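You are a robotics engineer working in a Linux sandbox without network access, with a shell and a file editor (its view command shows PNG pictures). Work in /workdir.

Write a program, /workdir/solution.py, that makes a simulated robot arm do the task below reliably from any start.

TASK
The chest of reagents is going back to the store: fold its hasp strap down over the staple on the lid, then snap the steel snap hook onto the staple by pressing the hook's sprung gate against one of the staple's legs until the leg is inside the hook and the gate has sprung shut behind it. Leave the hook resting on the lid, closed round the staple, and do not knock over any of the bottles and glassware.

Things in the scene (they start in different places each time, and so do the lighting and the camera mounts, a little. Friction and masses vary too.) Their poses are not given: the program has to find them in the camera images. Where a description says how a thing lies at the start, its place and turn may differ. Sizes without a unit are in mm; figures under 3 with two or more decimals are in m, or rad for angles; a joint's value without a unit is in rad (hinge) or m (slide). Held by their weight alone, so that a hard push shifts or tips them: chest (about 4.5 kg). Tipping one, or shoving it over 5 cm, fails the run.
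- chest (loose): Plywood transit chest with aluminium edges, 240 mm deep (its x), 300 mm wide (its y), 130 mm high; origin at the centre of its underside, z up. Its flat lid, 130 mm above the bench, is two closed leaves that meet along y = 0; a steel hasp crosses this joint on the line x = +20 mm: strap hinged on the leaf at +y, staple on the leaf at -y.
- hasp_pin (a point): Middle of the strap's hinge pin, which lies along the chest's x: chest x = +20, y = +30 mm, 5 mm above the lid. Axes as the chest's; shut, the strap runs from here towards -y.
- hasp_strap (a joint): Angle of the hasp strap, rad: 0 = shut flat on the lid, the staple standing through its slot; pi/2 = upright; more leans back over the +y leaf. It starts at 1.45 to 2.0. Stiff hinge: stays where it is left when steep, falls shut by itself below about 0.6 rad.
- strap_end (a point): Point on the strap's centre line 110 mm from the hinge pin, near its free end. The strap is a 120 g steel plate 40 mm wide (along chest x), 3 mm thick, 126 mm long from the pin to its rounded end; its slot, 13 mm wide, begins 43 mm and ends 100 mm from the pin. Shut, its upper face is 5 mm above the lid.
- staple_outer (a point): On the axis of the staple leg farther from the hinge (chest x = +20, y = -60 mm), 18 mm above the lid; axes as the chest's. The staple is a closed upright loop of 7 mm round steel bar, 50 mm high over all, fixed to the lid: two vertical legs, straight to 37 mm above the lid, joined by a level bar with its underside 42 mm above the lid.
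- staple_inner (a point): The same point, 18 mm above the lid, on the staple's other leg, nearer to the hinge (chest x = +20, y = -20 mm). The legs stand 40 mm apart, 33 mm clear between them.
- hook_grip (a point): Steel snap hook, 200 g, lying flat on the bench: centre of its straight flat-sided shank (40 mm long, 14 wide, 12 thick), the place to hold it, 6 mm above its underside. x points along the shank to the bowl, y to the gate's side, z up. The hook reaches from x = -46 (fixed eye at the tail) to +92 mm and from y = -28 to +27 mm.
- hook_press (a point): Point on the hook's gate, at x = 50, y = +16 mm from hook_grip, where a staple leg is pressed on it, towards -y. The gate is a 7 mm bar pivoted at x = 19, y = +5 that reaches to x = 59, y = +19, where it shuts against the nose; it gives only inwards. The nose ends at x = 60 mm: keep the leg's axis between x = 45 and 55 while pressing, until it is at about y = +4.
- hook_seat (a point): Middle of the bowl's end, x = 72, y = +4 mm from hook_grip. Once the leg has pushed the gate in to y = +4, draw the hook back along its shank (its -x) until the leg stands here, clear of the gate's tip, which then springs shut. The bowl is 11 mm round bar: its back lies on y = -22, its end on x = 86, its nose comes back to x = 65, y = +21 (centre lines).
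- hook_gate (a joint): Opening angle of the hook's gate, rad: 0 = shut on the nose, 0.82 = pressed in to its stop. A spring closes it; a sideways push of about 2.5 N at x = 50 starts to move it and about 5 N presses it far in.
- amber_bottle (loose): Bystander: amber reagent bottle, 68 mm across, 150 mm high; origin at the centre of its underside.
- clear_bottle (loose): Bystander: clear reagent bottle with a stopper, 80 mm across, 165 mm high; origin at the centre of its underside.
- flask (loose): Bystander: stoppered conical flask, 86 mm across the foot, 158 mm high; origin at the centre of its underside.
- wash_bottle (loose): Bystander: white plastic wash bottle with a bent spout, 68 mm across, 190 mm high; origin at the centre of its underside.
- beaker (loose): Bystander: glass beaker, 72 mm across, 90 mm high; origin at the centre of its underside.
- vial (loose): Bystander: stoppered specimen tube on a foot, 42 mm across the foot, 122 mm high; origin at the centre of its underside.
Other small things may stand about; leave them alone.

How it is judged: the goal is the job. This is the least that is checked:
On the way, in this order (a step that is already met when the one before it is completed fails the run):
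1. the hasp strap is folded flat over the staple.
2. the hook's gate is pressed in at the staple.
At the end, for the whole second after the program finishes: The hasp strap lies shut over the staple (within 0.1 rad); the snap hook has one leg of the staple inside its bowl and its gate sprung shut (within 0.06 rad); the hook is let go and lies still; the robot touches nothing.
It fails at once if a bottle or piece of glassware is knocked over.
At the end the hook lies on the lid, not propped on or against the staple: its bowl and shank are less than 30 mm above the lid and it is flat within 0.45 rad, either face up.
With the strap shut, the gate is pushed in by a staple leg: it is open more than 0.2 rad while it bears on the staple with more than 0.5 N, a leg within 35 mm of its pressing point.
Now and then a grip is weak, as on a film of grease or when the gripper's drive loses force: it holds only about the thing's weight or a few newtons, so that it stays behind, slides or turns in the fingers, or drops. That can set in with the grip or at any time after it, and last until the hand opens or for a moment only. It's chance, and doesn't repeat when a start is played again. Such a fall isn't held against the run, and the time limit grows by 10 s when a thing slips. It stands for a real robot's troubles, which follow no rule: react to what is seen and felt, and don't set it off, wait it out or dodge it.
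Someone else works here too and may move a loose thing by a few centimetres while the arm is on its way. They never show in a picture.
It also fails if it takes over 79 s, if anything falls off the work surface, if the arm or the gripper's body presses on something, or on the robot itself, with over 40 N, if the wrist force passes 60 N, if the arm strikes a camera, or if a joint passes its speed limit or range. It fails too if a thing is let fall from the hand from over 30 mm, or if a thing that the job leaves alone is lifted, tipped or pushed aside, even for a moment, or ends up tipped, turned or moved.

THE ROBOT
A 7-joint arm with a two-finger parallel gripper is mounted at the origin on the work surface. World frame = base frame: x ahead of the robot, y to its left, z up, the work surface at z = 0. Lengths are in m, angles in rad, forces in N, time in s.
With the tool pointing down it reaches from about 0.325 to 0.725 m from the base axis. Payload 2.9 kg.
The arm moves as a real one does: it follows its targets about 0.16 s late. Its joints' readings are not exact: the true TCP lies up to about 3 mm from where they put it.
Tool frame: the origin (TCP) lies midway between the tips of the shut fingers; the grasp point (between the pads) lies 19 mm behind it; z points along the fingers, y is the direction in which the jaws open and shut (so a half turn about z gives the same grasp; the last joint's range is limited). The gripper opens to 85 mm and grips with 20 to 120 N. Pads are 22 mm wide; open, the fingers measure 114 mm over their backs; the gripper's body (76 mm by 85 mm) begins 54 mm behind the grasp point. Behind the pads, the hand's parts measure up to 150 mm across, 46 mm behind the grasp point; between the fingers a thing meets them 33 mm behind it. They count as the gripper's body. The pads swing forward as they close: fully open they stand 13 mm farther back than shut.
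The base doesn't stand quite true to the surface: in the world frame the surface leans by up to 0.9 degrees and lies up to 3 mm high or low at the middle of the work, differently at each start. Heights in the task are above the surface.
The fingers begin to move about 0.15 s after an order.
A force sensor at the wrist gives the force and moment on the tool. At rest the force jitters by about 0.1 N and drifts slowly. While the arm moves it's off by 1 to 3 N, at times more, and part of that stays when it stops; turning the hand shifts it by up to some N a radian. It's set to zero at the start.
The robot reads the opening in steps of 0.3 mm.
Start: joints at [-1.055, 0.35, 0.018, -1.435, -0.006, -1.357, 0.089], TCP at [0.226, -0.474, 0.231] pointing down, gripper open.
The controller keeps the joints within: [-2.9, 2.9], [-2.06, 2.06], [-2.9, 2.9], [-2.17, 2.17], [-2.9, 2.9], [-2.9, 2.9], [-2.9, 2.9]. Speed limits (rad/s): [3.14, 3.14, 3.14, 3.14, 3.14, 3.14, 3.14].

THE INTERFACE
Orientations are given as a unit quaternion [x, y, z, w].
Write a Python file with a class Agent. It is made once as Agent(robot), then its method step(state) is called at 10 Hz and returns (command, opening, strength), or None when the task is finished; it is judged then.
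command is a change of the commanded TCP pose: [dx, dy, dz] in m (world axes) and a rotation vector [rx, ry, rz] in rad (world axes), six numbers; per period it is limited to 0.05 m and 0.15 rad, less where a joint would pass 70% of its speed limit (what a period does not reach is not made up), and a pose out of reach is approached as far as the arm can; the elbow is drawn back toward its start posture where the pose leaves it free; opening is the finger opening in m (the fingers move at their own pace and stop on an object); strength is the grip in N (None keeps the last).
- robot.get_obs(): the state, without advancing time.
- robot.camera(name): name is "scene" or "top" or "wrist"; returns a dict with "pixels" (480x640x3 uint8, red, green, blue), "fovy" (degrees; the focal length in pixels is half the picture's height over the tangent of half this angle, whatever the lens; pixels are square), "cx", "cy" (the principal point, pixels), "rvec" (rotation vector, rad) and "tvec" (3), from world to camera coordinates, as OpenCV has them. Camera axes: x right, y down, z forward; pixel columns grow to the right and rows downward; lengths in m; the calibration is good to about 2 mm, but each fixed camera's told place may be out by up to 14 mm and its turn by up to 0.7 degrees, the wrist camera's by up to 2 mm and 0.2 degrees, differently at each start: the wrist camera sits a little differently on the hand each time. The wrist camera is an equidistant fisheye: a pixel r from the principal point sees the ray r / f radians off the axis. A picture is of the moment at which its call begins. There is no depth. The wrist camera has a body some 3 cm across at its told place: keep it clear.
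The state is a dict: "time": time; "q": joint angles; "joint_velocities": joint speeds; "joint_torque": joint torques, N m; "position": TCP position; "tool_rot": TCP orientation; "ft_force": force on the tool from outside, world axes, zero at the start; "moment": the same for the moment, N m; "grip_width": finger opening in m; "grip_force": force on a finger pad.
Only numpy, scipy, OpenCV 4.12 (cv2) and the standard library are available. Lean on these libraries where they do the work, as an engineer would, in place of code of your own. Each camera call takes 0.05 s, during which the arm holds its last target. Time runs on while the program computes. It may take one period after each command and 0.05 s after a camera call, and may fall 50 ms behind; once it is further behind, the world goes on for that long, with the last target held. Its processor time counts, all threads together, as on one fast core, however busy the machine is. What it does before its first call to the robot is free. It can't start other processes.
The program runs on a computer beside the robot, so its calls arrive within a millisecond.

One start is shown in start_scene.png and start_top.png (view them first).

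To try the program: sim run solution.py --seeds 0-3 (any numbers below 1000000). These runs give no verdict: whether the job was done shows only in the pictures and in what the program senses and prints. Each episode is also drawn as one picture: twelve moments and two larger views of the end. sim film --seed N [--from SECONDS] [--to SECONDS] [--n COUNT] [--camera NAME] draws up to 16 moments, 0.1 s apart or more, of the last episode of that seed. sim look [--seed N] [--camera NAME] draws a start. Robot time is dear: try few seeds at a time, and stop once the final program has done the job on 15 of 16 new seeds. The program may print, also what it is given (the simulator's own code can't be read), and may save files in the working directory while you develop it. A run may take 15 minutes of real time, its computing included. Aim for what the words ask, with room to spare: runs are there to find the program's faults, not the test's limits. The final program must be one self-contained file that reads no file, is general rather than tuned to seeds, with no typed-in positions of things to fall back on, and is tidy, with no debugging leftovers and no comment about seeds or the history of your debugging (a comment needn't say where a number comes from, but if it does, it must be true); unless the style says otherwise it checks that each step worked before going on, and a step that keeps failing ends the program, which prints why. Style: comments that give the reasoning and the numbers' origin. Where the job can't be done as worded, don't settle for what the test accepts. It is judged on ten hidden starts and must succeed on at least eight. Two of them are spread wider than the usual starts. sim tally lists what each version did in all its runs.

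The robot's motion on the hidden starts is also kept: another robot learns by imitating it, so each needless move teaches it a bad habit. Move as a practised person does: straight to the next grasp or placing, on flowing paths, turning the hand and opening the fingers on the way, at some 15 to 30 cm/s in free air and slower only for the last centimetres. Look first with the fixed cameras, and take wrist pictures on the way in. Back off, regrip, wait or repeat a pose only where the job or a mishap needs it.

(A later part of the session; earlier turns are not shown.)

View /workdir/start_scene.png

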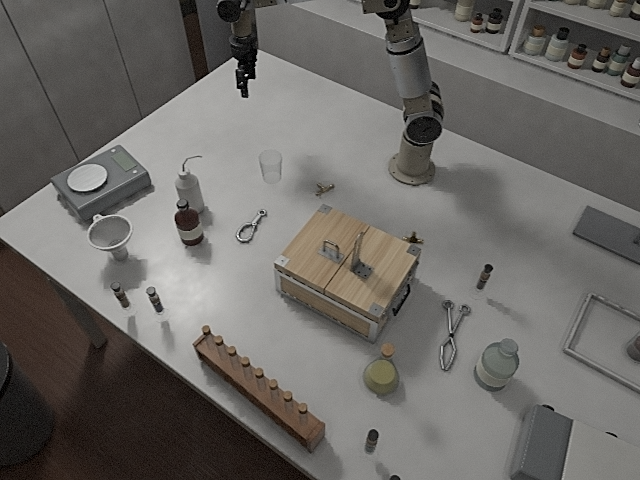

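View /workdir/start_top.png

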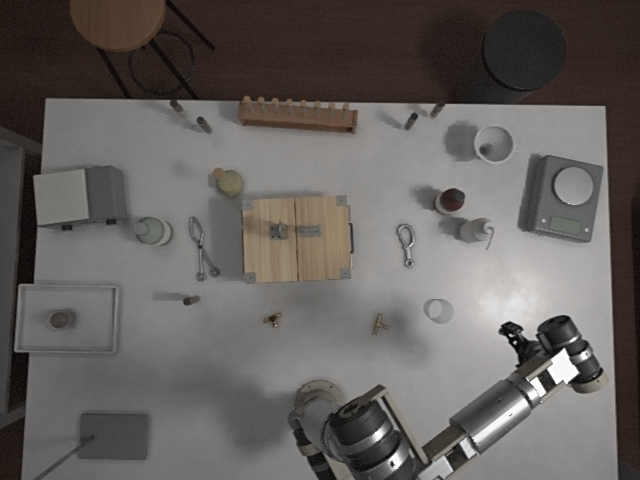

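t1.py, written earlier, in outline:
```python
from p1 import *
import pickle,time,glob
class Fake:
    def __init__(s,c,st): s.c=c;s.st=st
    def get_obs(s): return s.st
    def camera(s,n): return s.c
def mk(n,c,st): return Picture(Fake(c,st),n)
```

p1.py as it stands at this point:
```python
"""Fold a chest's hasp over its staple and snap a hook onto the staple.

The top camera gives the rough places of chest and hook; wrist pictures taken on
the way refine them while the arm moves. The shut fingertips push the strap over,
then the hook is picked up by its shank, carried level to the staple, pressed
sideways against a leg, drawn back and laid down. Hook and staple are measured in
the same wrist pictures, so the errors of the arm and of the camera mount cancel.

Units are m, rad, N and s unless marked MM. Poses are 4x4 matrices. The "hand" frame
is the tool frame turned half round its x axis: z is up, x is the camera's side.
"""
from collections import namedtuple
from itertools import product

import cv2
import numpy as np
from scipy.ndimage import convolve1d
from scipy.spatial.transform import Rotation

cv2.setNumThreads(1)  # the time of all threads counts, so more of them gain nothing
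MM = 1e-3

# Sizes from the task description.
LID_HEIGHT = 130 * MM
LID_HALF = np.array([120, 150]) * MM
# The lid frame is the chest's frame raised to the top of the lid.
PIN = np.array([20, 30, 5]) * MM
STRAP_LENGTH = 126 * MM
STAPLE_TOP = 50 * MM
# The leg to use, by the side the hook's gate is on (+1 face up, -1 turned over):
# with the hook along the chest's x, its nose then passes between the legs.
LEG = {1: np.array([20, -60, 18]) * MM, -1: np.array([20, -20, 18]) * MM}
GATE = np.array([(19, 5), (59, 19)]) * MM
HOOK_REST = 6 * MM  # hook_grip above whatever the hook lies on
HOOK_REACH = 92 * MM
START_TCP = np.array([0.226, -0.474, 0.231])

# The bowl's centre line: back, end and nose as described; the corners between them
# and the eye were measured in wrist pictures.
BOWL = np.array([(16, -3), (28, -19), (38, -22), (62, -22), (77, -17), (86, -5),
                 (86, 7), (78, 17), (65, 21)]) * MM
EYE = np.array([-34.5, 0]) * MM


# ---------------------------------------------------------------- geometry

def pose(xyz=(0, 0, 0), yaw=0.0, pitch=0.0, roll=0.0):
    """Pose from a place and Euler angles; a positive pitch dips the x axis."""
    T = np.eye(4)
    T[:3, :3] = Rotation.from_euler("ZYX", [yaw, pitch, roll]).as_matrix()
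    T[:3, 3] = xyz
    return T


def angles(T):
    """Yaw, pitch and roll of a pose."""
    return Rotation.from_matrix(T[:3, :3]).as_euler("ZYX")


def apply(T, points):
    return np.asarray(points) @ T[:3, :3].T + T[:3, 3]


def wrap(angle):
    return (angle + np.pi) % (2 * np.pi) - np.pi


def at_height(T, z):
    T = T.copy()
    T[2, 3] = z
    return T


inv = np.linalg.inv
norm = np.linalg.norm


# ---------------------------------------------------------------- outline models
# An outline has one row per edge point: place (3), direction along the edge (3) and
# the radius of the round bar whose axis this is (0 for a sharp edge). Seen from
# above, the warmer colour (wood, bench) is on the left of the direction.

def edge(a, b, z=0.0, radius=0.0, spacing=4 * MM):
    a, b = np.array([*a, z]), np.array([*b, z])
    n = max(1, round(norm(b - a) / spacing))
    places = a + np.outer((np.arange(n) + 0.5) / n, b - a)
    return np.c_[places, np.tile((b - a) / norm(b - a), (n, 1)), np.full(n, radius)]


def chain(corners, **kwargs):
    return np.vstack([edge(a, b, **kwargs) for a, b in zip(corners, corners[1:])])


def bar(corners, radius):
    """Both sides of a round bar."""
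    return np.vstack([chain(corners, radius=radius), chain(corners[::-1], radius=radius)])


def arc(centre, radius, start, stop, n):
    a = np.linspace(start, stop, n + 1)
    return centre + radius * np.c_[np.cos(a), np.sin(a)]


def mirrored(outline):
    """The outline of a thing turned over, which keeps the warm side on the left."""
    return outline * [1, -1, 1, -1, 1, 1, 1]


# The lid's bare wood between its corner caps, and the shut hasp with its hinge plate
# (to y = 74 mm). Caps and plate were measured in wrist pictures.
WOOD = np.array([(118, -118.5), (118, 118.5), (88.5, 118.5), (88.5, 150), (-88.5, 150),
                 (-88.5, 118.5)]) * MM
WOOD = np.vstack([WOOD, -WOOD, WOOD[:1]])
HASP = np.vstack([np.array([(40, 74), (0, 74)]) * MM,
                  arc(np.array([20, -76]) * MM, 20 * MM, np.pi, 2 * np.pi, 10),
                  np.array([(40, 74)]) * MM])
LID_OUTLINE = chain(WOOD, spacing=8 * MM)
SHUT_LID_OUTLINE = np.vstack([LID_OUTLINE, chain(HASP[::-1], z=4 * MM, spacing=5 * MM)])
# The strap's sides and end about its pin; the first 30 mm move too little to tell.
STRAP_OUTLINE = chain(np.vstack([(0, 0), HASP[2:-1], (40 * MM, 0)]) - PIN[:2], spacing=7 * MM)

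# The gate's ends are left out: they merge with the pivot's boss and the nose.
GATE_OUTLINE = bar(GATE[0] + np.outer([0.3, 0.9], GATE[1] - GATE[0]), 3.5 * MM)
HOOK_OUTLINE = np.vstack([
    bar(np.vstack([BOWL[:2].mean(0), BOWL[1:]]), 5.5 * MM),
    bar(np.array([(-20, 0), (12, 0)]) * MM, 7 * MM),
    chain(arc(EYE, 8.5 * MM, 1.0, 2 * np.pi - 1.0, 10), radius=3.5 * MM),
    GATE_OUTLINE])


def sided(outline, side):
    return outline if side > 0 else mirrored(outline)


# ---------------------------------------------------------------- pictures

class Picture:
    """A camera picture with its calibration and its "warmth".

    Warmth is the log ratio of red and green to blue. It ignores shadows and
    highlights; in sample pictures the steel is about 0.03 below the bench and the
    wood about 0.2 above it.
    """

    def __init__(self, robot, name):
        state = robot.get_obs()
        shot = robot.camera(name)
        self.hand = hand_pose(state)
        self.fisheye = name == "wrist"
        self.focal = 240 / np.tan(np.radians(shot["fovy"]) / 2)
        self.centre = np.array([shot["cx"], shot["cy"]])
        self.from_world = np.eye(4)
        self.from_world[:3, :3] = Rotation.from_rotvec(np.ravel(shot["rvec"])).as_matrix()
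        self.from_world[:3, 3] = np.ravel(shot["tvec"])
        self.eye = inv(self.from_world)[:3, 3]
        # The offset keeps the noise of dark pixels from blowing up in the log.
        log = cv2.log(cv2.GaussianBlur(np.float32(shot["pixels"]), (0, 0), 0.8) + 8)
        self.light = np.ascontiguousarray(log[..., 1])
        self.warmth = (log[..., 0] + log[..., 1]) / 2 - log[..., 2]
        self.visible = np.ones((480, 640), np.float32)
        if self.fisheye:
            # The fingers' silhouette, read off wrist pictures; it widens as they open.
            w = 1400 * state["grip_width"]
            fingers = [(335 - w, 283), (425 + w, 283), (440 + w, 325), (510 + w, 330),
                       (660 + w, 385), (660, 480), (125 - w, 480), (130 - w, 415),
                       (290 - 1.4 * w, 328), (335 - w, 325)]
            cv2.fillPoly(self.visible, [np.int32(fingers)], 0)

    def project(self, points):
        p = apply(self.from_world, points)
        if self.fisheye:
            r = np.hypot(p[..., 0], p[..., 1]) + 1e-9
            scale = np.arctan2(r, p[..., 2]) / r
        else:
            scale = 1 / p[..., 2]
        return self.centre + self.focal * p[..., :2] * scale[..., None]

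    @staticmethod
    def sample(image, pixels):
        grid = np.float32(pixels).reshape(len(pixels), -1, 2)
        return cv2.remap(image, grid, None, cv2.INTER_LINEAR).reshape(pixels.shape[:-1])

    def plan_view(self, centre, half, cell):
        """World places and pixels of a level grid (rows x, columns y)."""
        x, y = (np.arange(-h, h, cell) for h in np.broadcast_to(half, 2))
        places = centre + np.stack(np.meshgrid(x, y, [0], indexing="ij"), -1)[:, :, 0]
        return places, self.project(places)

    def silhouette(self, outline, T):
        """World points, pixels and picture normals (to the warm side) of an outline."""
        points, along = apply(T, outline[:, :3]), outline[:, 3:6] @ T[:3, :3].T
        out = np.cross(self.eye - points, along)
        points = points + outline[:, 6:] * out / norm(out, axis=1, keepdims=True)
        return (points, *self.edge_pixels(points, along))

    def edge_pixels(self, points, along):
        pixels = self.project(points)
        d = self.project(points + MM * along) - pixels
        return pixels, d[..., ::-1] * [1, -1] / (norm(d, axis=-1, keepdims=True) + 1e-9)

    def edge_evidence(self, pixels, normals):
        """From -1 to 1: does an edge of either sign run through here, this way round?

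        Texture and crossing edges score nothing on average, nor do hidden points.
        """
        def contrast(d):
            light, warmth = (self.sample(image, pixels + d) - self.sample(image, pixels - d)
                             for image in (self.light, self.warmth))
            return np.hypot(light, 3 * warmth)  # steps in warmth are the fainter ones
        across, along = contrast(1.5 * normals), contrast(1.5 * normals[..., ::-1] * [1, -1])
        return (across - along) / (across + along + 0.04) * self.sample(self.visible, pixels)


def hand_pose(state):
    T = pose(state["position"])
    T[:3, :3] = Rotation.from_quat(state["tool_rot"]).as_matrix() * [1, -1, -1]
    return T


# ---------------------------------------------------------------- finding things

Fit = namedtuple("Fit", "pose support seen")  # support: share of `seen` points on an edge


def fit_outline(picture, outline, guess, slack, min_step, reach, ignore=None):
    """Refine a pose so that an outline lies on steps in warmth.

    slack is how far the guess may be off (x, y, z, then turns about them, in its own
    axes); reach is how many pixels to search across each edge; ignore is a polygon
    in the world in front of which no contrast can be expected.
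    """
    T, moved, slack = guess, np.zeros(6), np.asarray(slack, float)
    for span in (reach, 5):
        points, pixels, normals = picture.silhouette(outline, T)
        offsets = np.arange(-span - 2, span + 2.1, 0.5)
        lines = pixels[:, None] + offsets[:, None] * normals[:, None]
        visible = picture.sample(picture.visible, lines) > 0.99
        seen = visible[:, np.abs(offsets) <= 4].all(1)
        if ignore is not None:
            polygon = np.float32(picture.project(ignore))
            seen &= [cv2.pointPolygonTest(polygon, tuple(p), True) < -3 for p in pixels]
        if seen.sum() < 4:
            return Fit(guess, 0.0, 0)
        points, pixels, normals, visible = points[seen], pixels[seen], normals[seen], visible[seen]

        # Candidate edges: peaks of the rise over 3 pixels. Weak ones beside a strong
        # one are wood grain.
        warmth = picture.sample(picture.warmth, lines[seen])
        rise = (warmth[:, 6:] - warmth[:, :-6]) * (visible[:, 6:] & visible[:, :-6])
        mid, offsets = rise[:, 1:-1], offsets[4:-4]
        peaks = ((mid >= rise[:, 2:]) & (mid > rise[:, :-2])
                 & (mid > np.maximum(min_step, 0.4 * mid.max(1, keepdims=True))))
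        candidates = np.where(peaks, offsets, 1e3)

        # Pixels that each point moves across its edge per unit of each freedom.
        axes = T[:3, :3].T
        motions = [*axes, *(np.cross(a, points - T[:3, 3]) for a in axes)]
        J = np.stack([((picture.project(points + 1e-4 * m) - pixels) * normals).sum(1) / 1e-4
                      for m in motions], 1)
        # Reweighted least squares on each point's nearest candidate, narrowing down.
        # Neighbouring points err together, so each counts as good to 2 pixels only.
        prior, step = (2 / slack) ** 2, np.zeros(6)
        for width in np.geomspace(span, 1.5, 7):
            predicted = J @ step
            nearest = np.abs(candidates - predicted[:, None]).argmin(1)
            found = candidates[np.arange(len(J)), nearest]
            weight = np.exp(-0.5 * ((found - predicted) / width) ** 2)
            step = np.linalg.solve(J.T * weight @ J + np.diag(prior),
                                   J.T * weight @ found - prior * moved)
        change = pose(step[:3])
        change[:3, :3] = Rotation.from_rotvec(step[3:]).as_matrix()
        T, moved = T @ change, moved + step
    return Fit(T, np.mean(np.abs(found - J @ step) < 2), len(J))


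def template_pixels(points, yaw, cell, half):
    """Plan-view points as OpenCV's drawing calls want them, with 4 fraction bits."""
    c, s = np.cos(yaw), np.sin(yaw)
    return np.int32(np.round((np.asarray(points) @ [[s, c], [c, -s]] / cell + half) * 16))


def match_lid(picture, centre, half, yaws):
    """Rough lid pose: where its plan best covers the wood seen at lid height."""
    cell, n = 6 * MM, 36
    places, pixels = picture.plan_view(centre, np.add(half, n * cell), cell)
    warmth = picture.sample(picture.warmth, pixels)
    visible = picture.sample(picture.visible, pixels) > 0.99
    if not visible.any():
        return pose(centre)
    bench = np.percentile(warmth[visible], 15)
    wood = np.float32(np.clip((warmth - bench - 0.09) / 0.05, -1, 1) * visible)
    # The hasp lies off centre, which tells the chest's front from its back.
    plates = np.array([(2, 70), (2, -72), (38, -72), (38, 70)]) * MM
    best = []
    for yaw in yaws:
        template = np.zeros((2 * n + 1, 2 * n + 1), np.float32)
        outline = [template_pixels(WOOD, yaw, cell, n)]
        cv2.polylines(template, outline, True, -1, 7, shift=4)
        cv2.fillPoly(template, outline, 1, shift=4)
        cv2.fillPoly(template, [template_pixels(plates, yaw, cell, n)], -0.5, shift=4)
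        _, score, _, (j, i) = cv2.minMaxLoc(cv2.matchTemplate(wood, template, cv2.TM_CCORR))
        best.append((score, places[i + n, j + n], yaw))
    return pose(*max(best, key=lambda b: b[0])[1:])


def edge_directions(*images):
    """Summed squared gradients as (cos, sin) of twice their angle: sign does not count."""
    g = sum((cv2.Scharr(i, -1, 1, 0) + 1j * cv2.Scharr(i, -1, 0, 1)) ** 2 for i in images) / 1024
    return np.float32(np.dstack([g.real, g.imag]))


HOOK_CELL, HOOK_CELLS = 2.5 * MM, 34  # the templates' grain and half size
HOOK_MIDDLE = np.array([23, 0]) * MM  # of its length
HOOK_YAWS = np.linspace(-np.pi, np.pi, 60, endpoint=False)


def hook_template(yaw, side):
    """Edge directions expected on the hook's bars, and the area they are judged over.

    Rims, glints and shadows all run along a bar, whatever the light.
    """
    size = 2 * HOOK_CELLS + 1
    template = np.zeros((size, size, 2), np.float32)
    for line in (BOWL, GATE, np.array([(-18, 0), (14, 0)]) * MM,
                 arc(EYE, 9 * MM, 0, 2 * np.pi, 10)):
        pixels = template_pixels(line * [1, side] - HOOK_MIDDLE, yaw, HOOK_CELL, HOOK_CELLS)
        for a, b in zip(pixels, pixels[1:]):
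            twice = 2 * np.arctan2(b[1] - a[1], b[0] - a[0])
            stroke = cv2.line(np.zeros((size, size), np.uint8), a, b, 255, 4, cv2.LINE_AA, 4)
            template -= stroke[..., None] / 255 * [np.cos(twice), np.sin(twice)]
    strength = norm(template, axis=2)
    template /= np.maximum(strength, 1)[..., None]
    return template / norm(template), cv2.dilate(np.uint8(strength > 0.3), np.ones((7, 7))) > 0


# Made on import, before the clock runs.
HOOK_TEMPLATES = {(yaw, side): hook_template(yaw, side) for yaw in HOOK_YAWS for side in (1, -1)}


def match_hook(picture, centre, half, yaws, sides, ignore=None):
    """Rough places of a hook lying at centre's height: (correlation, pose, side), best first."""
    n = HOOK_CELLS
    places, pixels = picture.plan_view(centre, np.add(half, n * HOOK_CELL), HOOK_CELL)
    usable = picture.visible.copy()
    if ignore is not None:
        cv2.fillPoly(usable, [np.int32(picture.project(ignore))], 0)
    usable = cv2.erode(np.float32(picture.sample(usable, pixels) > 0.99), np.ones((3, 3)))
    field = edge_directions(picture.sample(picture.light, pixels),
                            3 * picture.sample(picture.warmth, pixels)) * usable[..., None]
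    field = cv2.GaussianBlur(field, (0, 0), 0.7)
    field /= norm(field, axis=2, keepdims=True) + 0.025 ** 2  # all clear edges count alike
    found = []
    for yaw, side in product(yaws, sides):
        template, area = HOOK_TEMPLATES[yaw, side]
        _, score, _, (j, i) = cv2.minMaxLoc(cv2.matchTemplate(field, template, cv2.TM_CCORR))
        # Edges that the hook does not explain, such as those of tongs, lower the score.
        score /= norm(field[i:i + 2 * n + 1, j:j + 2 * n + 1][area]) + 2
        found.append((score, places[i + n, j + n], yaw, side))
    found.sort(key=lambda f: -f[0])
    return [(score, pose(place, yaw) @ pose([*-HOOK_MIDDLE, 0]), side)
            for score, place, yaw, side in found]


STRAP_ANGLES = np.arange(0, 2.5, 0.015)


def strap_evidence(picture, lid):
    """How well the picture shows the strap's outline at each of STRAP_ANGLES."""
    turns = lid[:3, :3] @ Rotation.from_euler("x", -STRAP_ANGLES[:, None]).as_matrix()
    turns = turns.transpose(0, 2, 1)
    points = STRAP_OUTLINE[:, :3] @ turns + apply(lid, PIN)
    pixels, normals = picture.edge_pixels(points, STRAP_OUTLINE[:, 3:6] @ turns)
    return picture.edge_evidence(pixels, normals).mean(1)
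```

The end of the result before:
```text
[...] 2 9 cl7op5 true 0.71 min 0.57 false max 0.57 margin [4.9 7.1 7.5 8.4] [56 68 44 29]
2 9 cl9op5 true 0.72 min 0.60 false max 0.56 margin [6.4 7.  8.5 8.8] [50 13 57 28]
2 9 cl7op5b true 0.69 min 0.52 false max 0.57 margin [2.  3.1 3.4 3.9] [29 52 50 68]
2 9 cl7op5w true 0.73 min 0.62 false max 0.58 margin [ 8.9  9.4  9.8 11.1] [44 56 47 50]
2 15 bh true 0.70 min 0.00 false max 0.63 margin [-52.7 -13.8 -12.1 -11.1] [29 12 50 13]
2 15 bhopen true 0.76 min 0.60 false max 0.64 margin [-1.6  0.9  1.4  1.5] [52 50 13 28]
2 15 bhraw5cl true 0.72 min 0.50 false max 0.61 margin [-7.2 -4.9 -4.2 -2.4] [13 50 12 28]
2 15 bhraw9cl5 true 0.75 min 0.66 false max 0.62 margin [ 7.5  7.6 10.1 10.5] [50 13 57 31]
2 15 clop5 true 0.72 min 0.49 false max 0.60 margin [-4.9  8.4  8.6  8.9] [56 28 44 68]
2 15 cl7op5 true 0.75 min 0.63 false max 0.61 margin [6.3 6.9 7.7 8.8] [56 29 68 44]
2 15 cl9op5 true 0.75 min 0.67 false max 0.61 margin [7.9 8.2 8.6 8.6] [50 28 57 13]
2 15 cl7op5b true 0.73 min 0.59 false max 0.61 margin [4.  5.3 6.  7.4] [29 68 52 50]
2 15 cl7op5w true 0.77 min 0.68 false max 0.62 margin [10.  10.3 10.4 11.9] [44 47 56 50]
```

```bash
cd /workdir; python3 - <<'E'
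s=open('p1.py').read()
a=s.index('def edge_directions');b=s.index('STRAP_ANGLES =')
s=s[:a]+'''def disc(size):
    return cv2.getStructuringElement(cv2.MORPH_ELLIPSE, (size, size))


HOOK_CELL, HOOK_CELLS = 3 * MM, 30  # the templates' grain (a top camera pixel) and half size
HOOK_MIDDLE = np.array([23, 0]) * MM  # of its length
HOOK_YAWS = np.linspace(-np.pi, np.pi, 60, endpoint=False)


def hook_template(yaw, side):
    """The hook's plan with zero mean and unit norm over an area round it, and that area."""
    size = 2 * HOOK_CELLS + 1
    drawing = np.zeros((3 * size, 3 * size), np.uint8)  # drawn at 1 mm, then shrunk
    for line, thickness in ((BOWL, 12), (GATE, 8), (np.array([(-15, 0), (16, 0)]) * MM, 15),
                            (arc(EYE, 8.5 * MM, 0, 2 * np.pi, 8), 8)):
        pixels = template_pixels(line * [1, side] - HOOK_MIDDLE, yaw, MM, 3 * size // 2)
        cv2.polylines(drawing, [pixels], False, 255, thickness, shift=4)
    body = np.float32(cv2.resize(drawing, (size, size), interpolation=cv2.INTER_AREA))
    area = cv2.dilate(body, disc(15)) > 0
    template = (body - body[area].mean()) * area
    return template / norm(template), area


# Made on import, before the clock runs.
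HOOK_TEMPLATES = {(yaw, side): hook_template(yaw, side) for yaw in HOOK_YAWS for side in (1, -1)}


def match_hook(picture, centre, half, yaws, sides, ignore=None):
    """Rough places of a hook lying at centre's height: (correlation, pose, side), best first."""
    n = HOOK_CELLS
    places, pixels = picture.plan_view(centre, np.add(half, n * HOOK_CELL), HOOK_CELL)
    usable = picture.visible.copy()
    if ignore is not None:
        cv2.fillConvexPoly(usable, cv2.convexHull(np.int32(picture.project(ignore))), 0)
    light, warmth = picture.sample(picture.light, pixels), picture.sample(picture.warmth, pixels)
    # Steel bars are narrow and darker, glinting or cooler than what they lie on.
    # Squashing makes a faint bar count nearly as much as a bold one.
    bars = (cv2.morphologyEx(light, cv2.MORPH_CLOSE, disc(7))
            - cv2.morphologyEx(light, cv2.MORPH_OPEN, disc(5))
            + 5 * cv2.morphologyEx(warmth, cv2.MORPH_BLACKHAT, disc(9)))
    bars = bars / (bars + 0.4) * (picture.sample(usable, pixels) > 0.99)
    found = []
    for yaw, side in product(yaws, sides):
        template, area = HOOK_TEMPLATES[yaw, side]
        _, score, _, (j, i) = cv2.minMaxLoc(cv2.matchTemplate(bars, template, cv2.TM_CCORR))
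        patch = bars[i:i + 2 * n + 1, j:j + 2 * n + 1][area]
        found.append((score / (norm(patch - patch.mean()) + 0.3), places[i + n, j + n], yaw, side))
    found.sort(key=lambda f: -f[0])
    return [(score, pose(place, yaw) @ pose([*-HOOK_MIDDLE, 0]), side)
            for score, place, yaw, side in found]


'''+s[b:]
s=s.replace("self.light = np.ascontiguousarray(log[..., 1])",'self.light = cv2.log(np.float32(shot["pixels"][..., 1]) + 8)')
s=s.replace("from scipy.ndimage import convolve1d\n","").replace("import namedtuple","import deque, namedtuple")
open('p1.py','w').write(s)
E
cat > p2.py <<'E'
# ---------------------------------------------------------------- motion

class Mishap(Exception):
    """A step did not work; it may be tried again."""


class Blocked(Mishap):
    """The hand has met something."""


class GiveUp(Exception):
    """The job cannot go on."""


FAST, BRISK, GENTLE, CREEP = 0.28, 0.18, 0.07, 0.04  # m/s
TURN_RATE = 1.0  # rad/s, inside the limit of 0.15 rad a period
TICK = 0.01


def within_reach(T):
    """Lean the hand outwards about its tip where, upright, the arm would be stretched.

    The start posture fits two links of 0.4 m with the wrist 0.06 m more above the
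    shoulder than the TCP is above the bench; 0.76 m leaves the elbow bent. The wrist
    is taken to be 0.28 m behind the TCP.
    """
    x, y, z = T[:3, 3]
    r = np.hypot(x, y)
    lean = np.clip((r - np.sqrt(0.76 ** 2 - (z + 0.06) ** 2)) / 0.28, 0, 0.5)
    T = T.copy()
    T[:3, :3] = Rotation.from_rotvec(np.array([y, -x, 0]) / r * lean).as_matrix() @ T[:3, :3]
    return T


class Path:
    """A lead point runs straight from goal to goal; the command is its running mean.

    The mean over 0.4 s rounds the corners and ramps the speed, so moves flow into
    one another and a goal may shift while the hand is on its way.
    """
    WEIGHTS = np.hanning(42)[1:-1] / np.hanning(42).sum()

    def __init__(self, T):
        self.trail = deque([self.coordinates(T)] * len(self.WEIGHTS), len(self.WEIGHTS))

    @staticmethod
    def coordinates(T):
        # The last joint is near zero when the hand's x points away from the base, so
        # yaw is counted from there and never goes round through that joint's limit.
        yaw, pitch, roll = angles(T)
        outwards = np.arctan2(T[1, 3], T[0, 3])
        yaw = outwards + np.clip(wrap(yaw - outwards), -2.75, 2.75)
        return np.array([*T[:3, 3], yaw, pitch, roll])

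    def advance(self, goal, speed):
        """Move the lead point for one tick; True once it is at the goal."""
        gap = self.coordinates(within_reach(goal)) - self.trail[-1]
        time = max(norm(gap[:3]) / speed, norm(gap[3:]) / TURN_RATE, TICK)
        self.trail.append(self.trail[-1] + gap * TICK / time)
        return time <= TICK

    def rest(self):
        self.trail.append(self.trail[-1])

    def lead(self):
        return pose(self.trail[-1][:3], *self.trail[-1][3:])

    def target(self):
        mean = self.WEIGHTS @ np.array(self.trail)
        return pose(mean[:3], *mean[3:])


E
cat > p3.py <<'E'
# ---------------------------------------------------------------- the job

TRAVEL_HEIGHT = 0.225  # of the fingertips; the tallest bottle is 0.19 m
WORK_HEIGHT = 20 * MM  # of the hook above the lid: clear of the strap and the staple's bar
GRIP_FORCE = 80
OPEN = 30 * MM  # 8 mm either side of the shank; a wider hand has wider knuckles
SHANK = 14 * MM


class Agent:
    def __init__(self, robot):
        self.robot = robot
        self.state = robot.get_obs()
        # Commands are changes of the commanded pose. That begins at the stated start
        # pose, from which friction holds the resting arm a few mm away.
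        hand = hand_pose(self.state)
        at_start = norm(hand[:3, 3] - START_TCP) < 15 * MM
        self.command = pose(START_TCP, angles(hand)[0]) if at_start else hand
        self.path = Path(self.command)
        self.opening, self.strength = self.state["grip_width"], 20
        self.watch, self.watch_period, self.watched = None, 0.0, -1.0
        self.force_limit, self.force_zero = 25, np.zeros(3)

        self.lid = self.hook = self.held = None  # held: the hook's pose in the hand
        self.side = 1
        self.lid_seen = self.hook_seen = -np.inf
        self.strap_votes = np.zeros_like(STRAP_ANGLES)
        self.strap_shut = False
        self.job = self.run()

    def step(self, state):
        """Sense, run the job for one period of ticks and command the path's new target."""
        self.state = state
        try:
            ticks = 10
            try:
                if norm(self.force) > self.force_limit:
                    raise Blocked(f"the hand met something with {norm(self.force):.0f} N")
                if self.held is not None and state["grip_width"] < SHANK / 2:
                    raise Mishap("the hook slipped out of the fingers")
                if self.watch and self.now - self.watched >= self.watch_period:
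                    self.watched = self.now
                    ticks = 15  # a picture makes the period 0.05 s longer
                    self.watch(Picture(self.robot, "wrist"))
            except Mishap as mishap:
                self.job.throw(mishap)
            for _ in range(ticks):
                next(self.job)
        except GiveUp as reason:
            print(f"Giving up: {reason}.")
            return None
        except StopIteration:
            return None
        target = self.path.target()
        shift = target[:3, 3] - self.command[:3, 3]
        turn = Rotation.from_matrix(target[:3, :3] @ self.command[:3, :3].T).as_rotvec()
        share = 1 / max(1, norm(shift) / 0.049, norm(turn) / 0.149)
        self.command[:3, 3] += share * shift
        self.command[:3, :3] = Rotation.from_rotvec(share * turn).as_matrix() @ self.command[:3, :3]
        return share * np.r_[shift, turn], self.opening, self.strength

    @property
    def now(self):
        return self.state["time"]

    @property
    def hand(self):
        return hand_pose(self.state)

    @property
    def force(self):
        return self.state["ft_force"] - self.force_zero

    # ---- building blocks; the generators yield once a tick

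    def go(self, goal, speed):
        """Lead the hand to goal(), which follows the latest estimates."""
        while not self.path.advance(goal(), speed):
            yield
        yield

    def wait(self, seconds, until=lambda: False):
        end = self.now + seconds
        while self.now < end and not until():
            self.path.rest()
            yield

    def arrive(self, tolerance):
        goal = self.path.lead()[:3, 3]
        yield from self.wait(1.0, lambda: norm(self.state["position"] - goal) < tolerance)

    def stop(self):
        """Stay where the hand is now; the command was running ahead of it."""
        self.path = Path(self.hand)
        self.watch, self.force_limit = None, np.inf

    def look_with(self, watch, period=0.3):
        self.watch, self.watch_period = watch, period

    def guard(self, limit):
        """Stop at this much force from now on; the sensor's offset changes with the pose."""
        self.force_limit = limit
        if norm(self.force) < 5:  # more than that is contact, not offset
            self.force_zero = np.array(self.state["ft_force"])

    # ---- what the wrist pictures are used for

    def hasp_area(self):
        return apply(self.lid, np.c_[HASP, np.full(len(HASP), 5 * MM)])

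    def see_lid(self, picture):
        """Follow the lid; if it is not where it was, someone may have moved the chest."""
        outline = SHUT_LID_OUTLINE if self.strap_shut else LID_OUTLINE
        slack = [0.02, 0.02, 0.002, 0.004, 0.004, 0.1]
        fit = fit_outline(picture, outline, self.lid, slack, 0.04, 12)
        if fit.support < 0.8:
            yaws = angles(self.lid)[0] + np.linspace(-0.3, 0.3, 11)
            guess = match_lid(picture, self.lid[:3, 3], 0.08, yaws)
            other = fit_outline(picture, outline, guess, slack, 0.04, 12)
            if other.support > fit.support + 0.1:
                fit = other
        if fit.support < 0.65 or fit.seen < 80:
            return False
        self.lid, self.lid_seen = fit.pose, self.now
        return True

    def see_open_strap(self, picture):
        # From one viewpoint two angles can look alike; summed along the way they do not.
        if self.see_lid(picture):
            self.strap_votes += np.maximum(strap_evidence(picture, self.lid), 0) ** 2

    def see_strap_fall(self, picture):
        evidence = strap_evidence(picture, self.lid)
        self.strap_shut = STRAP_ANGLES[evidence.argmax()] < 0.15 and evidence.max() > 0.3

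    def see_hook(self, picture):
        """Follow the lying hook, searching round about if it is not where it was."""
        if norm((picture.eye - self.hook[:3, 3])[:2]) > 0.25:
            return
        outline = sided(HOOK_OUTLINE, self.side)
        slack = [0.01, 0.01, 0.005, 0.01, 0.01, 0.1]
        fit = fit_outline(picture, outline, self.hook, slack, 0.006, 8, self.hasp_area())
        if fit.support < 0.85:
            yaws = HOOK_YAWS[np.abs(wrap(HOOK_YAWS - angles(self.hook)[0])) < 0.8]
            centre = apply(self.hook, [*HOOK_MIDDLE, 0])
            guess = match_hook(picture, centre, 0.09, yaws, [self.side])[0][1]
            other = fit_outline(picture, outline, guess, slack, 0.006, 8, self.hasp_area())
            fit = max(fit, other, key=lambda f: f.support)
        if fit.support > 0.75 and fit.seen > 35:
            self.hook, self.hook_seen = fit.pose, self.now

    def see_held_hook(self, picture):
        fit = fit_outline(picture, sided(HOOK_OUTLINE, self.side), picture.hand @ self.held,
                          [0.004, 0.002, 0.002, 0.02, 0.1, 0.03], 0.006, 12, self.hasp_area())
        if fit.support < 0.45:
            raise Mishap("the hook has moved in the fingers")
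        self.held = inv(picture.hand) @ fit.pose
        if abs(angles(self.held)[1]) > 0.15:
            raise Mishap("the hook has turned in the fingers")
        if norm((picture.eye - self.lid[:3, 3])[:2]) < 0.2:
            self.see_lid(picture)

    # ---- the steps

    def run(self):
        self.survey()
        try:
            yield from self.fold_strap()
            yield from self.pick_hook()
            yield from self.carry_hook()
            yield from self.snap_hook()
            yield from self.lay_hook_down()
        except Mishap as m:
            print(self.now, m)
            self.stop(); self.held = None
            self.look_with(lambda p: None, 0.1)
            yield from self.wait(2)

    def survey(self):
        top = Picture(self.robot, "top")
        self.lid = match_lid(top, [0.52, 0, LID_HEIGHT], (0.25, 0.4), np.arange(-np.pi, np.pi, 0.1))
        chest = apply(self.lid, np.c_[1.08 * WOOD, np.zeros(len(WOOD))])
        score, self.hook, self.side = match_hook(top, [0.5, 0, HOOK_REST], (0.26, 0.62), HOOK_YAWS, [1], chest)[0]

    def behind_strap(self, angle, gap=0.0, aside=0.0):
        """Hand pose with the shut fingertips on the back of the strap standing at angle.

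        They bear 112 mm from the pin, beyond the slot; each is about 8 mm thick.
        """
        r = 112 * MM
        return self.lid @ pose(PIN + [aside, 8 * MM + gap - r * np.cos(angle), r * np.sin(angle)])

    def fold_strap(self):
        def angle():
            return STRAP_ANGLES[self.strap_votes.argmax()] if self.strap_votes.max() > 0.15 else 2.0
        self.opening = 0.0
        self.look_with(self.see_open_strap, 0.2)
        self.guard(20)
        yield from self.go(lambda: self.behind_strap(angle(), -30 * MM, -55 * MM), FAST)
        yield from self.go(lambda: self.behind_strap(angle(), 30 * MM, -45 * MM), BRISK)
        yield from self.go(lambda: self.behind_strap(angle(), 30 * MM), BRISK)
        self.look_with(self.see_lid)
        for a in np.linspace(angle(), 0.8, 6):
            yield from self.go(lambda: self.behind_strap(a), 0.14)
        self.look_with(self.see_strap_fall, 0.1)
        yield from self.go(lambda: self.behind_strap(0.52), 0.1)
        yield from self.wait(1.2, lambda: self.strap_shut)
        if not self.strap_shut:
            raise Mishap("the strap did not fall shut")

    def pick_hook(self):
        def grasp(above=0.0):
            return pose(apply(self.hook, [-3 * MM, 0, 0]) + [0, 0, above - 3 * MM], angles(self.hook)[0])
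        self.opening = OPEN
        self.look_with(self.see_hook, 0.2)
        here = self.path.lead()
        heading = (self.hook - here)[:3, 3] * [1, 1, 0]
        out = at_height(pose(0.06 * heading / norm(heading)) @ here, TRAVEL_HEIGHT)
        yield from self.go(lambda: out, FAST)
        yield from self.go(lambda: at_height(grasp(), TRAVEL_HEIGHT), FAST)
        yield from self.go(lambda: grasp(25 * MM), BRISK)
        self.guard(8)
        yield from self.go(grasp, GENTLE)
        yield from self.arrive(3 * MM)
        self.look_with(None)
        self.guard(40)
        self.opening, self.strength = 0.0, GRIP_FORCE
        yield from self.wait(1.0, lambda: self.state["grip_width"] < SHANK + 2 * MM)
        yield from self.wait(0.05)
        self.held = inv(self.hand) @ self.hook

    def at_leg(self, x, y, height=WORK_HEIGHT):
        """Hand pose that holds the hook level, with the leg at (x, y) mm in its frame."""
        leg = LEG[self.side]
        return self.lid @ pose([leg[0] - x * MM, leg[1] - self.side * y * MM, height]) @ inv(self.held)

    def carry_hook(self):
        self.look_with(self.see_held_hook, 0.2)
        up = at_height(self.path.lead(), 0.205)
        yield from self.go(lambda: up, 0.22)
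        self.guard(20)
        yield from self.go(lambda: self.at_leg(49, 45, 80 * MM), FAST)
        yield from self.go(lambda: self.at_leg(49, 45), 0.12)

    def snap_hook(self):
        yield from self.go(lambda: self.at_leg(49, 25), GENTLE)
        yield from self.go(lambda: self.at_leg(50, 3), CREEP)
        yield from self.go(lambda: self.at_leg(73, 3), CREEP)
        yield from self.arrive(2 * MM)

    def lay_hook_down(self):
        yield from self.go(lambda: self.at_leg(73, 3, 11 * MM), CREEP)
        yield from self.arrive(1.5 * MM)
        self.hook, self.held = self.hand @ self.held, None
        self.opening = OPEN
        self.look_with(self.see_hook, 0.2)
        yield from self.wait(1, lambda: self.state["grip_width"] > SHANK + 6 * MM)
        up = pose([0, 0, 0.06]) @ self.path.lead()
        yield from self.go(lambda: up, BRISK)
        yield from self.arrive(5 * MM)
E
cat > dbg.py <<'E'


import pickle as _pk, time as _t
_A=Agent;_fit=fit_outline;_EV=[]
def fit_outline(p,o,*a,**k):
    f=_fit(p,o,*a,**k);_EV.append((len(o),round(float(f.support),2),f.seen));return f
class _R:
    def __init__(s,r): s.r=r;s.pics=[]
    def get_obs(s): s.st=s.r.get_obs();return s.st
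    def camera(s,n): c=s.r.camera(n);s.pics.append((n,c,s.st));return c
class Agent(_A):
    def __init__(s,r): s.log=[];super().__init__(_R(r))
    def where(s):
        g=s.job;n=[]
        while g is not None and g.gi_frame is not None: n.append(g.__name__);g=g.gi_yieldfrom
        return '.'.join(n[1:])
    def tamper(s,c): return c
    def step(s,st):
        t=_t.process_time()
        try: c=super().step(st)
        except Exception:
            import traceback;print(traceback.format_exc());c=None
        if c is not None: c=s.tamper(c)
        s.log.append(dict(st=st,cmd=s.command.copy(),lid=s.lid,hook=s.hook,held=s.held,side=s.side,w=s.where(),ev=_EV[:],cpu=_t.process_time()-t,strap=(STRAP_ANGLES[s.strap_votes.argmax()],s.strap_votes.max()),bottles=getattr(s,'bottles',None)));_EV.clear()
        if c is None:
            k=abs(int(s.robot.pics[0][1]['tvec'][0]*1e6));print('log',k,'cpu max %.2f'%max(l['cpu'] for l in s.log[1:]),getattr(s,'stance',''));_pk.dump((s.log,s.robot.pics),open(f'd/r{k}.pkl','wb'))
        return c
E
cat > mk.sh <<'E'
cat p1.py p2.py p3.py > solution.py; cat solution.py dbg.py > dev.py
E
cat > show.py <<'E'
import sys
from t1 import *
L,P=pickle.load(open(f'd/r{sys.argv[1]}.pkl','rb'));a,b=map(float,sys.argv[2:4]);every=len(sys.argv)>4
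for l in L:
    st=l['st']
    if a<=st['time']<=b and (every or l['ev']):
        print('%.2f'%st['time'],l['w'][-22:],st['position']*1e3,'F',st['ft_force'],'w%.1f g%.0f'%(st['grip_width']*1e3,st['grip_force']),*(['L',sh(l['lid']),*(['S%.2f %.2f'%l['strap']] if 'fold' in l['w'] else ['H',sh(l['hook'] if l['held'] is None else l['held'])]),[e[1:] for e in l['ev']][:4]] if l['ev'] else []))
P=[x for x in P if a<=x[2]['time']<=b];P=[P[i] for i in sorted(set(np.linspace(0,len(P)-1,20).round().astype(int)))];out=[]
for x in P:
    p=mk(*x);l=min(L,key=lambda l:abs(l['st']['time']-x[2]['time']));I=x[1]['pixels'][:,:,::-1].copy()
    for o,T in((SHUT_LID_OUTLINE,l['lid']),(sided(HOOK_OUTLINE,l['side']),l['hook'] if l['held'] is None else p.hand@l['held'])):
        for u in p.silhouette(o,T)[1]: cv2.circle(I,np.int32(u.round()),1,(0,0,255),-1)
    out.append(cv2.putText(I,'%.2f %s'%(x[2]['time'],l['w']),(5,470),0,.8,(0,255,255),2))
out+=[out[0]*0]*(-len(out)%5)
cv2.imwrite('m.png',cv2.resize(np.vstack([np.hstack(out[i:i+5]) for i in range(0,len(out),5)]),None,fx=.62,fy=.62,interpolation=cv2.INTER_AREA))
E
sh mk.sh; sim run dev.py --seeds 1-3; python3 show.py 31457 0 30
```

View /workdir/m.png

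```text
seed 1: ran (11.46 s, 0.06 s of it while the program computed)
  peaks (forces smoothed over 0.04 s; joint_speed as a share of its limit): {'wrist_N': 13.51, 'joint_speed': 0.32}
  printed:
    8.0583 the hand met something with 15 N
    log 31457 cpu max 0.03 
seed 2: ran (9.27 s, 0.07 s of it while the program computed)
  peaks (forces smoothed over 0.04 s; joint_speed as a share of its limit): {'wrist_N': 2.68, 'joint_speed': 0.18}
  printed:
    5.8167 the strap did not fall shut
    log 9407 cpu max 0.03 
seed 3: ran (8.96 s, 0.06 s of it while the program computed)
  peaks (forces smoothed over 0.04 s; joint_speed as a share of its limit): {'wrist_N': 2.93, 'joint_speed': 0.18}; upsets: ['chest was moved 25 mm at 1.9 s']
  printed:
    5.5083 the strap did not fall shut
    log 6883 cpu max 0.03 
seed 1 drawn, picture: /workdir/pics/film_10_1.png
seed 2 drawn, picture: /workdir/pics/film_10_2.png
seed 3 drawn, picture: /workdir/pics/film_10_3.png
3 run
0.21 fold_strap.go [ 225.  -472.2  228.6] F [ 0.1  0.  -0.1] w85.5 g0 L [522. -46. 130.] [-8.1  0.   0. ] S0.00 0.00 [(1.0, 8)]
0.46 fold_strap.go [ 230.3 -462.8  231.5] F [-0.7 -0.7  0.1] w59.1 g0 L [522. -46. 130.] [-8.1  0.   0. ] S0.00 0.00 [(0.72, 18), (0.75, 20)]
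0.71 fold_strap.go [ 256.2 -416.1  232.8] F [-0.5 -0.1 -1.1] w20.2 g0 L [522. -46. 130.] [-8.1  0.   0. ] S0.00 0.00 [(0.63, 62), (0.52, 65)]
0.96 fold_strap.go [ 294.3 -353.4  233.7] F [ 0.8 -0.1 -0.7] w0.0 g0 L [522. -46. 130.] [-8.1  0.   0. ] S0.00 0.00 [(0.79, 67), (0.69, 68)]
1.21 fold_strap.go [ 325.8 -293.2  234.5] F [ 0.2 -0.2 -0.7] w0.0 g0 L [534.9 -75.8 131.3] [-8.4  0.1  0.1] S0.12 0.04 [(0.01, 80), (0.76, 80)]
1.46 fold_strap.go [ 357.7 -234.7  235.4] F [ 0.1  0.4 -0.8] w0.0 g0 L [536.7 -65.6 129.6] [-8.7  0.2  0.1] S0.77 0.10 [(0.64, 83), (0.86, 86)]
1.71 fold_strap.go [ 396.6 -170.5  236.1] F [-2.4  0.4  0. ] w0.0 g0 L [535.7 -62.7 128.8] [-8.3  0.2  0.2] S0.97 0.15 [(0.96, 91)]
1.96 fold_strap.go [ 433.8 -117.   237.2] F [ 0.3  0.3 -0.1] w0.0 g0 L [535.  -61.6 127.9] [-8.5  0.3  0.2] S1.86 0.42 [(0.9, 105)]
2.21 fold_strap.go [472.3 -61.5 238.3] F [ 1.1  1.4 -0.6] w0.0 g0 L [533.5 -61.4 126.9] [-8.5  0.4  0.3] S1.86 0.57 [(0.99, 102)]
2.46 fold_strap.go [504.5  -7.1 241.3] F [ 0.4  0.4 -0.1] w0.0 g0 L [532.8 -61.3 127. ] [-8.4  0.4  0.5] S1.86 0.72 [(1.0, 109)]
2.81 fold_strap.go [538.4  35.1 241.6] F [-0.   0.7  0.6] w0.0 g0 L [532.2 -60.4 127.8] [-8.5  0.5  0.5] S1.86 0.72 [(0.99, 98)]
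3.16 fold_strap.go [562.1  10.3 242. ] F [1.1 0.2 0. ] w0.0 g0 L [532.8 -60.6 127. ] [-8.5  0.5  0.6] S1.86 0.72 [(1.0, 89)]
3.51 fold_strap.go [557.5 -34.5 243.9] F [-2.2  1.5 14. ] w-0.0 g8 L [533.5 -61.4 126.3] [-8.4  0.4  0.6] S1.86 0.72 [(0.99, 91)]
5.66 pick_hook.go [550.6  44.2 223.7] F [ 0.9  0.4 -0.3] w30.0 g0 L [533.5 -61.4 126.3] [-8.4  0.4  0.6] H [577.  272.9   0.4] [-6.7  0.1 -0. ] [(0.56, 94), (0.94, 94)]
5.91 pick_hook.go [552.  117.8 226.1] F [-0.6  1.  -0.5] w30.0 g0 L [533.5 -61.4 126.3] [-8.4  0.4  0.6] H [575.4 273.3  -3. ] [-6.5  0.1  0.1] [(0.85, 94)]
6.16 pick_hook.go [559.1 183.9 226.4] F [ 0.9  0.7 -0.3] w30.0 g0 L [533.5 -61.4 126.3] [-8.4  0.4  0.6] H [574.3 272.7  -6.8] [-6.3  0.1  0.1] [(0.84, 94), (0.84, 94)]
6.41 pick_hook.go [567.5 247.3 222.5] F [0.8 1.2 1.2] w30.0 g0 L [533.5 -61.4 126.3] [-8.4  0.4  0.6] H [573.1 270.6  -7.6] [-5.5  0.1  0.1] [(0.89, 94)]
6.66 pick_hook.go [571.2 278.  196.5] F [0.2 0.2 0.3] w30.0 g0 L [533.5 -61.4 126.3] [-8.4  0.4  0.6] H [573.  269.8  -4.7] [-5.8  0.1  0.1] [(0.9, 94)]
6.91 pick_hook.go [572.8 277.5 153.3] F [-0.5  0.3 -0.6] w30.0 g0 L [533.5 -61.4 126.3] [-8.4  0.4  0.6] H [573.1 269.1  -4.6] [-5.7  0.2  0.1] [(0.89, 94)]
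7.16 pick_hook.go [572.4 276.1 108.4] F [-0.4  1.5 -0.3] w30.0 g0 L [533.5 -61.4 126.3] [-8.4  0.4  0.6] H [573.9 268.2  -5.3] [-5.4  0.2  0. ] [(0.84, 88), (0.83, 88)]
7.41 pick_hook.go [571.  276.6  63.3] F [-0.4 -0.1  0.1] w30.0 g0 L [533.5 -61.4 126.3] [-8.4  0.4  0.6] H [574.4 268.   -4.3] [-5.4  0.  -0. ] [(0.79, 84), (0.81, 84)]
7.66 pick_hook.arrive.wait [571.  272.5  23.4] F [-0.5 -0.4 -0.2] w30.0 g0 L [533.5 -61.4 126.3] [-8.4  0.4  0.6] H [575.  267.7  -2.8] [-5.8 -0.  -0.1] [(0.82, 76), (0.86, 76)]
7.91 pick_hook.arrive.wait [571.2 269.4   1.1] F [-0.1  0.1 -0.1] w30.0 g0 L [533.5 -61.4 126.3] [-8.4  0.4  0.6] H [575.1 267.9  -1.6] [-5.8 -0.1 -0.1] [(0.83, 71), (0.77, 71)]
```

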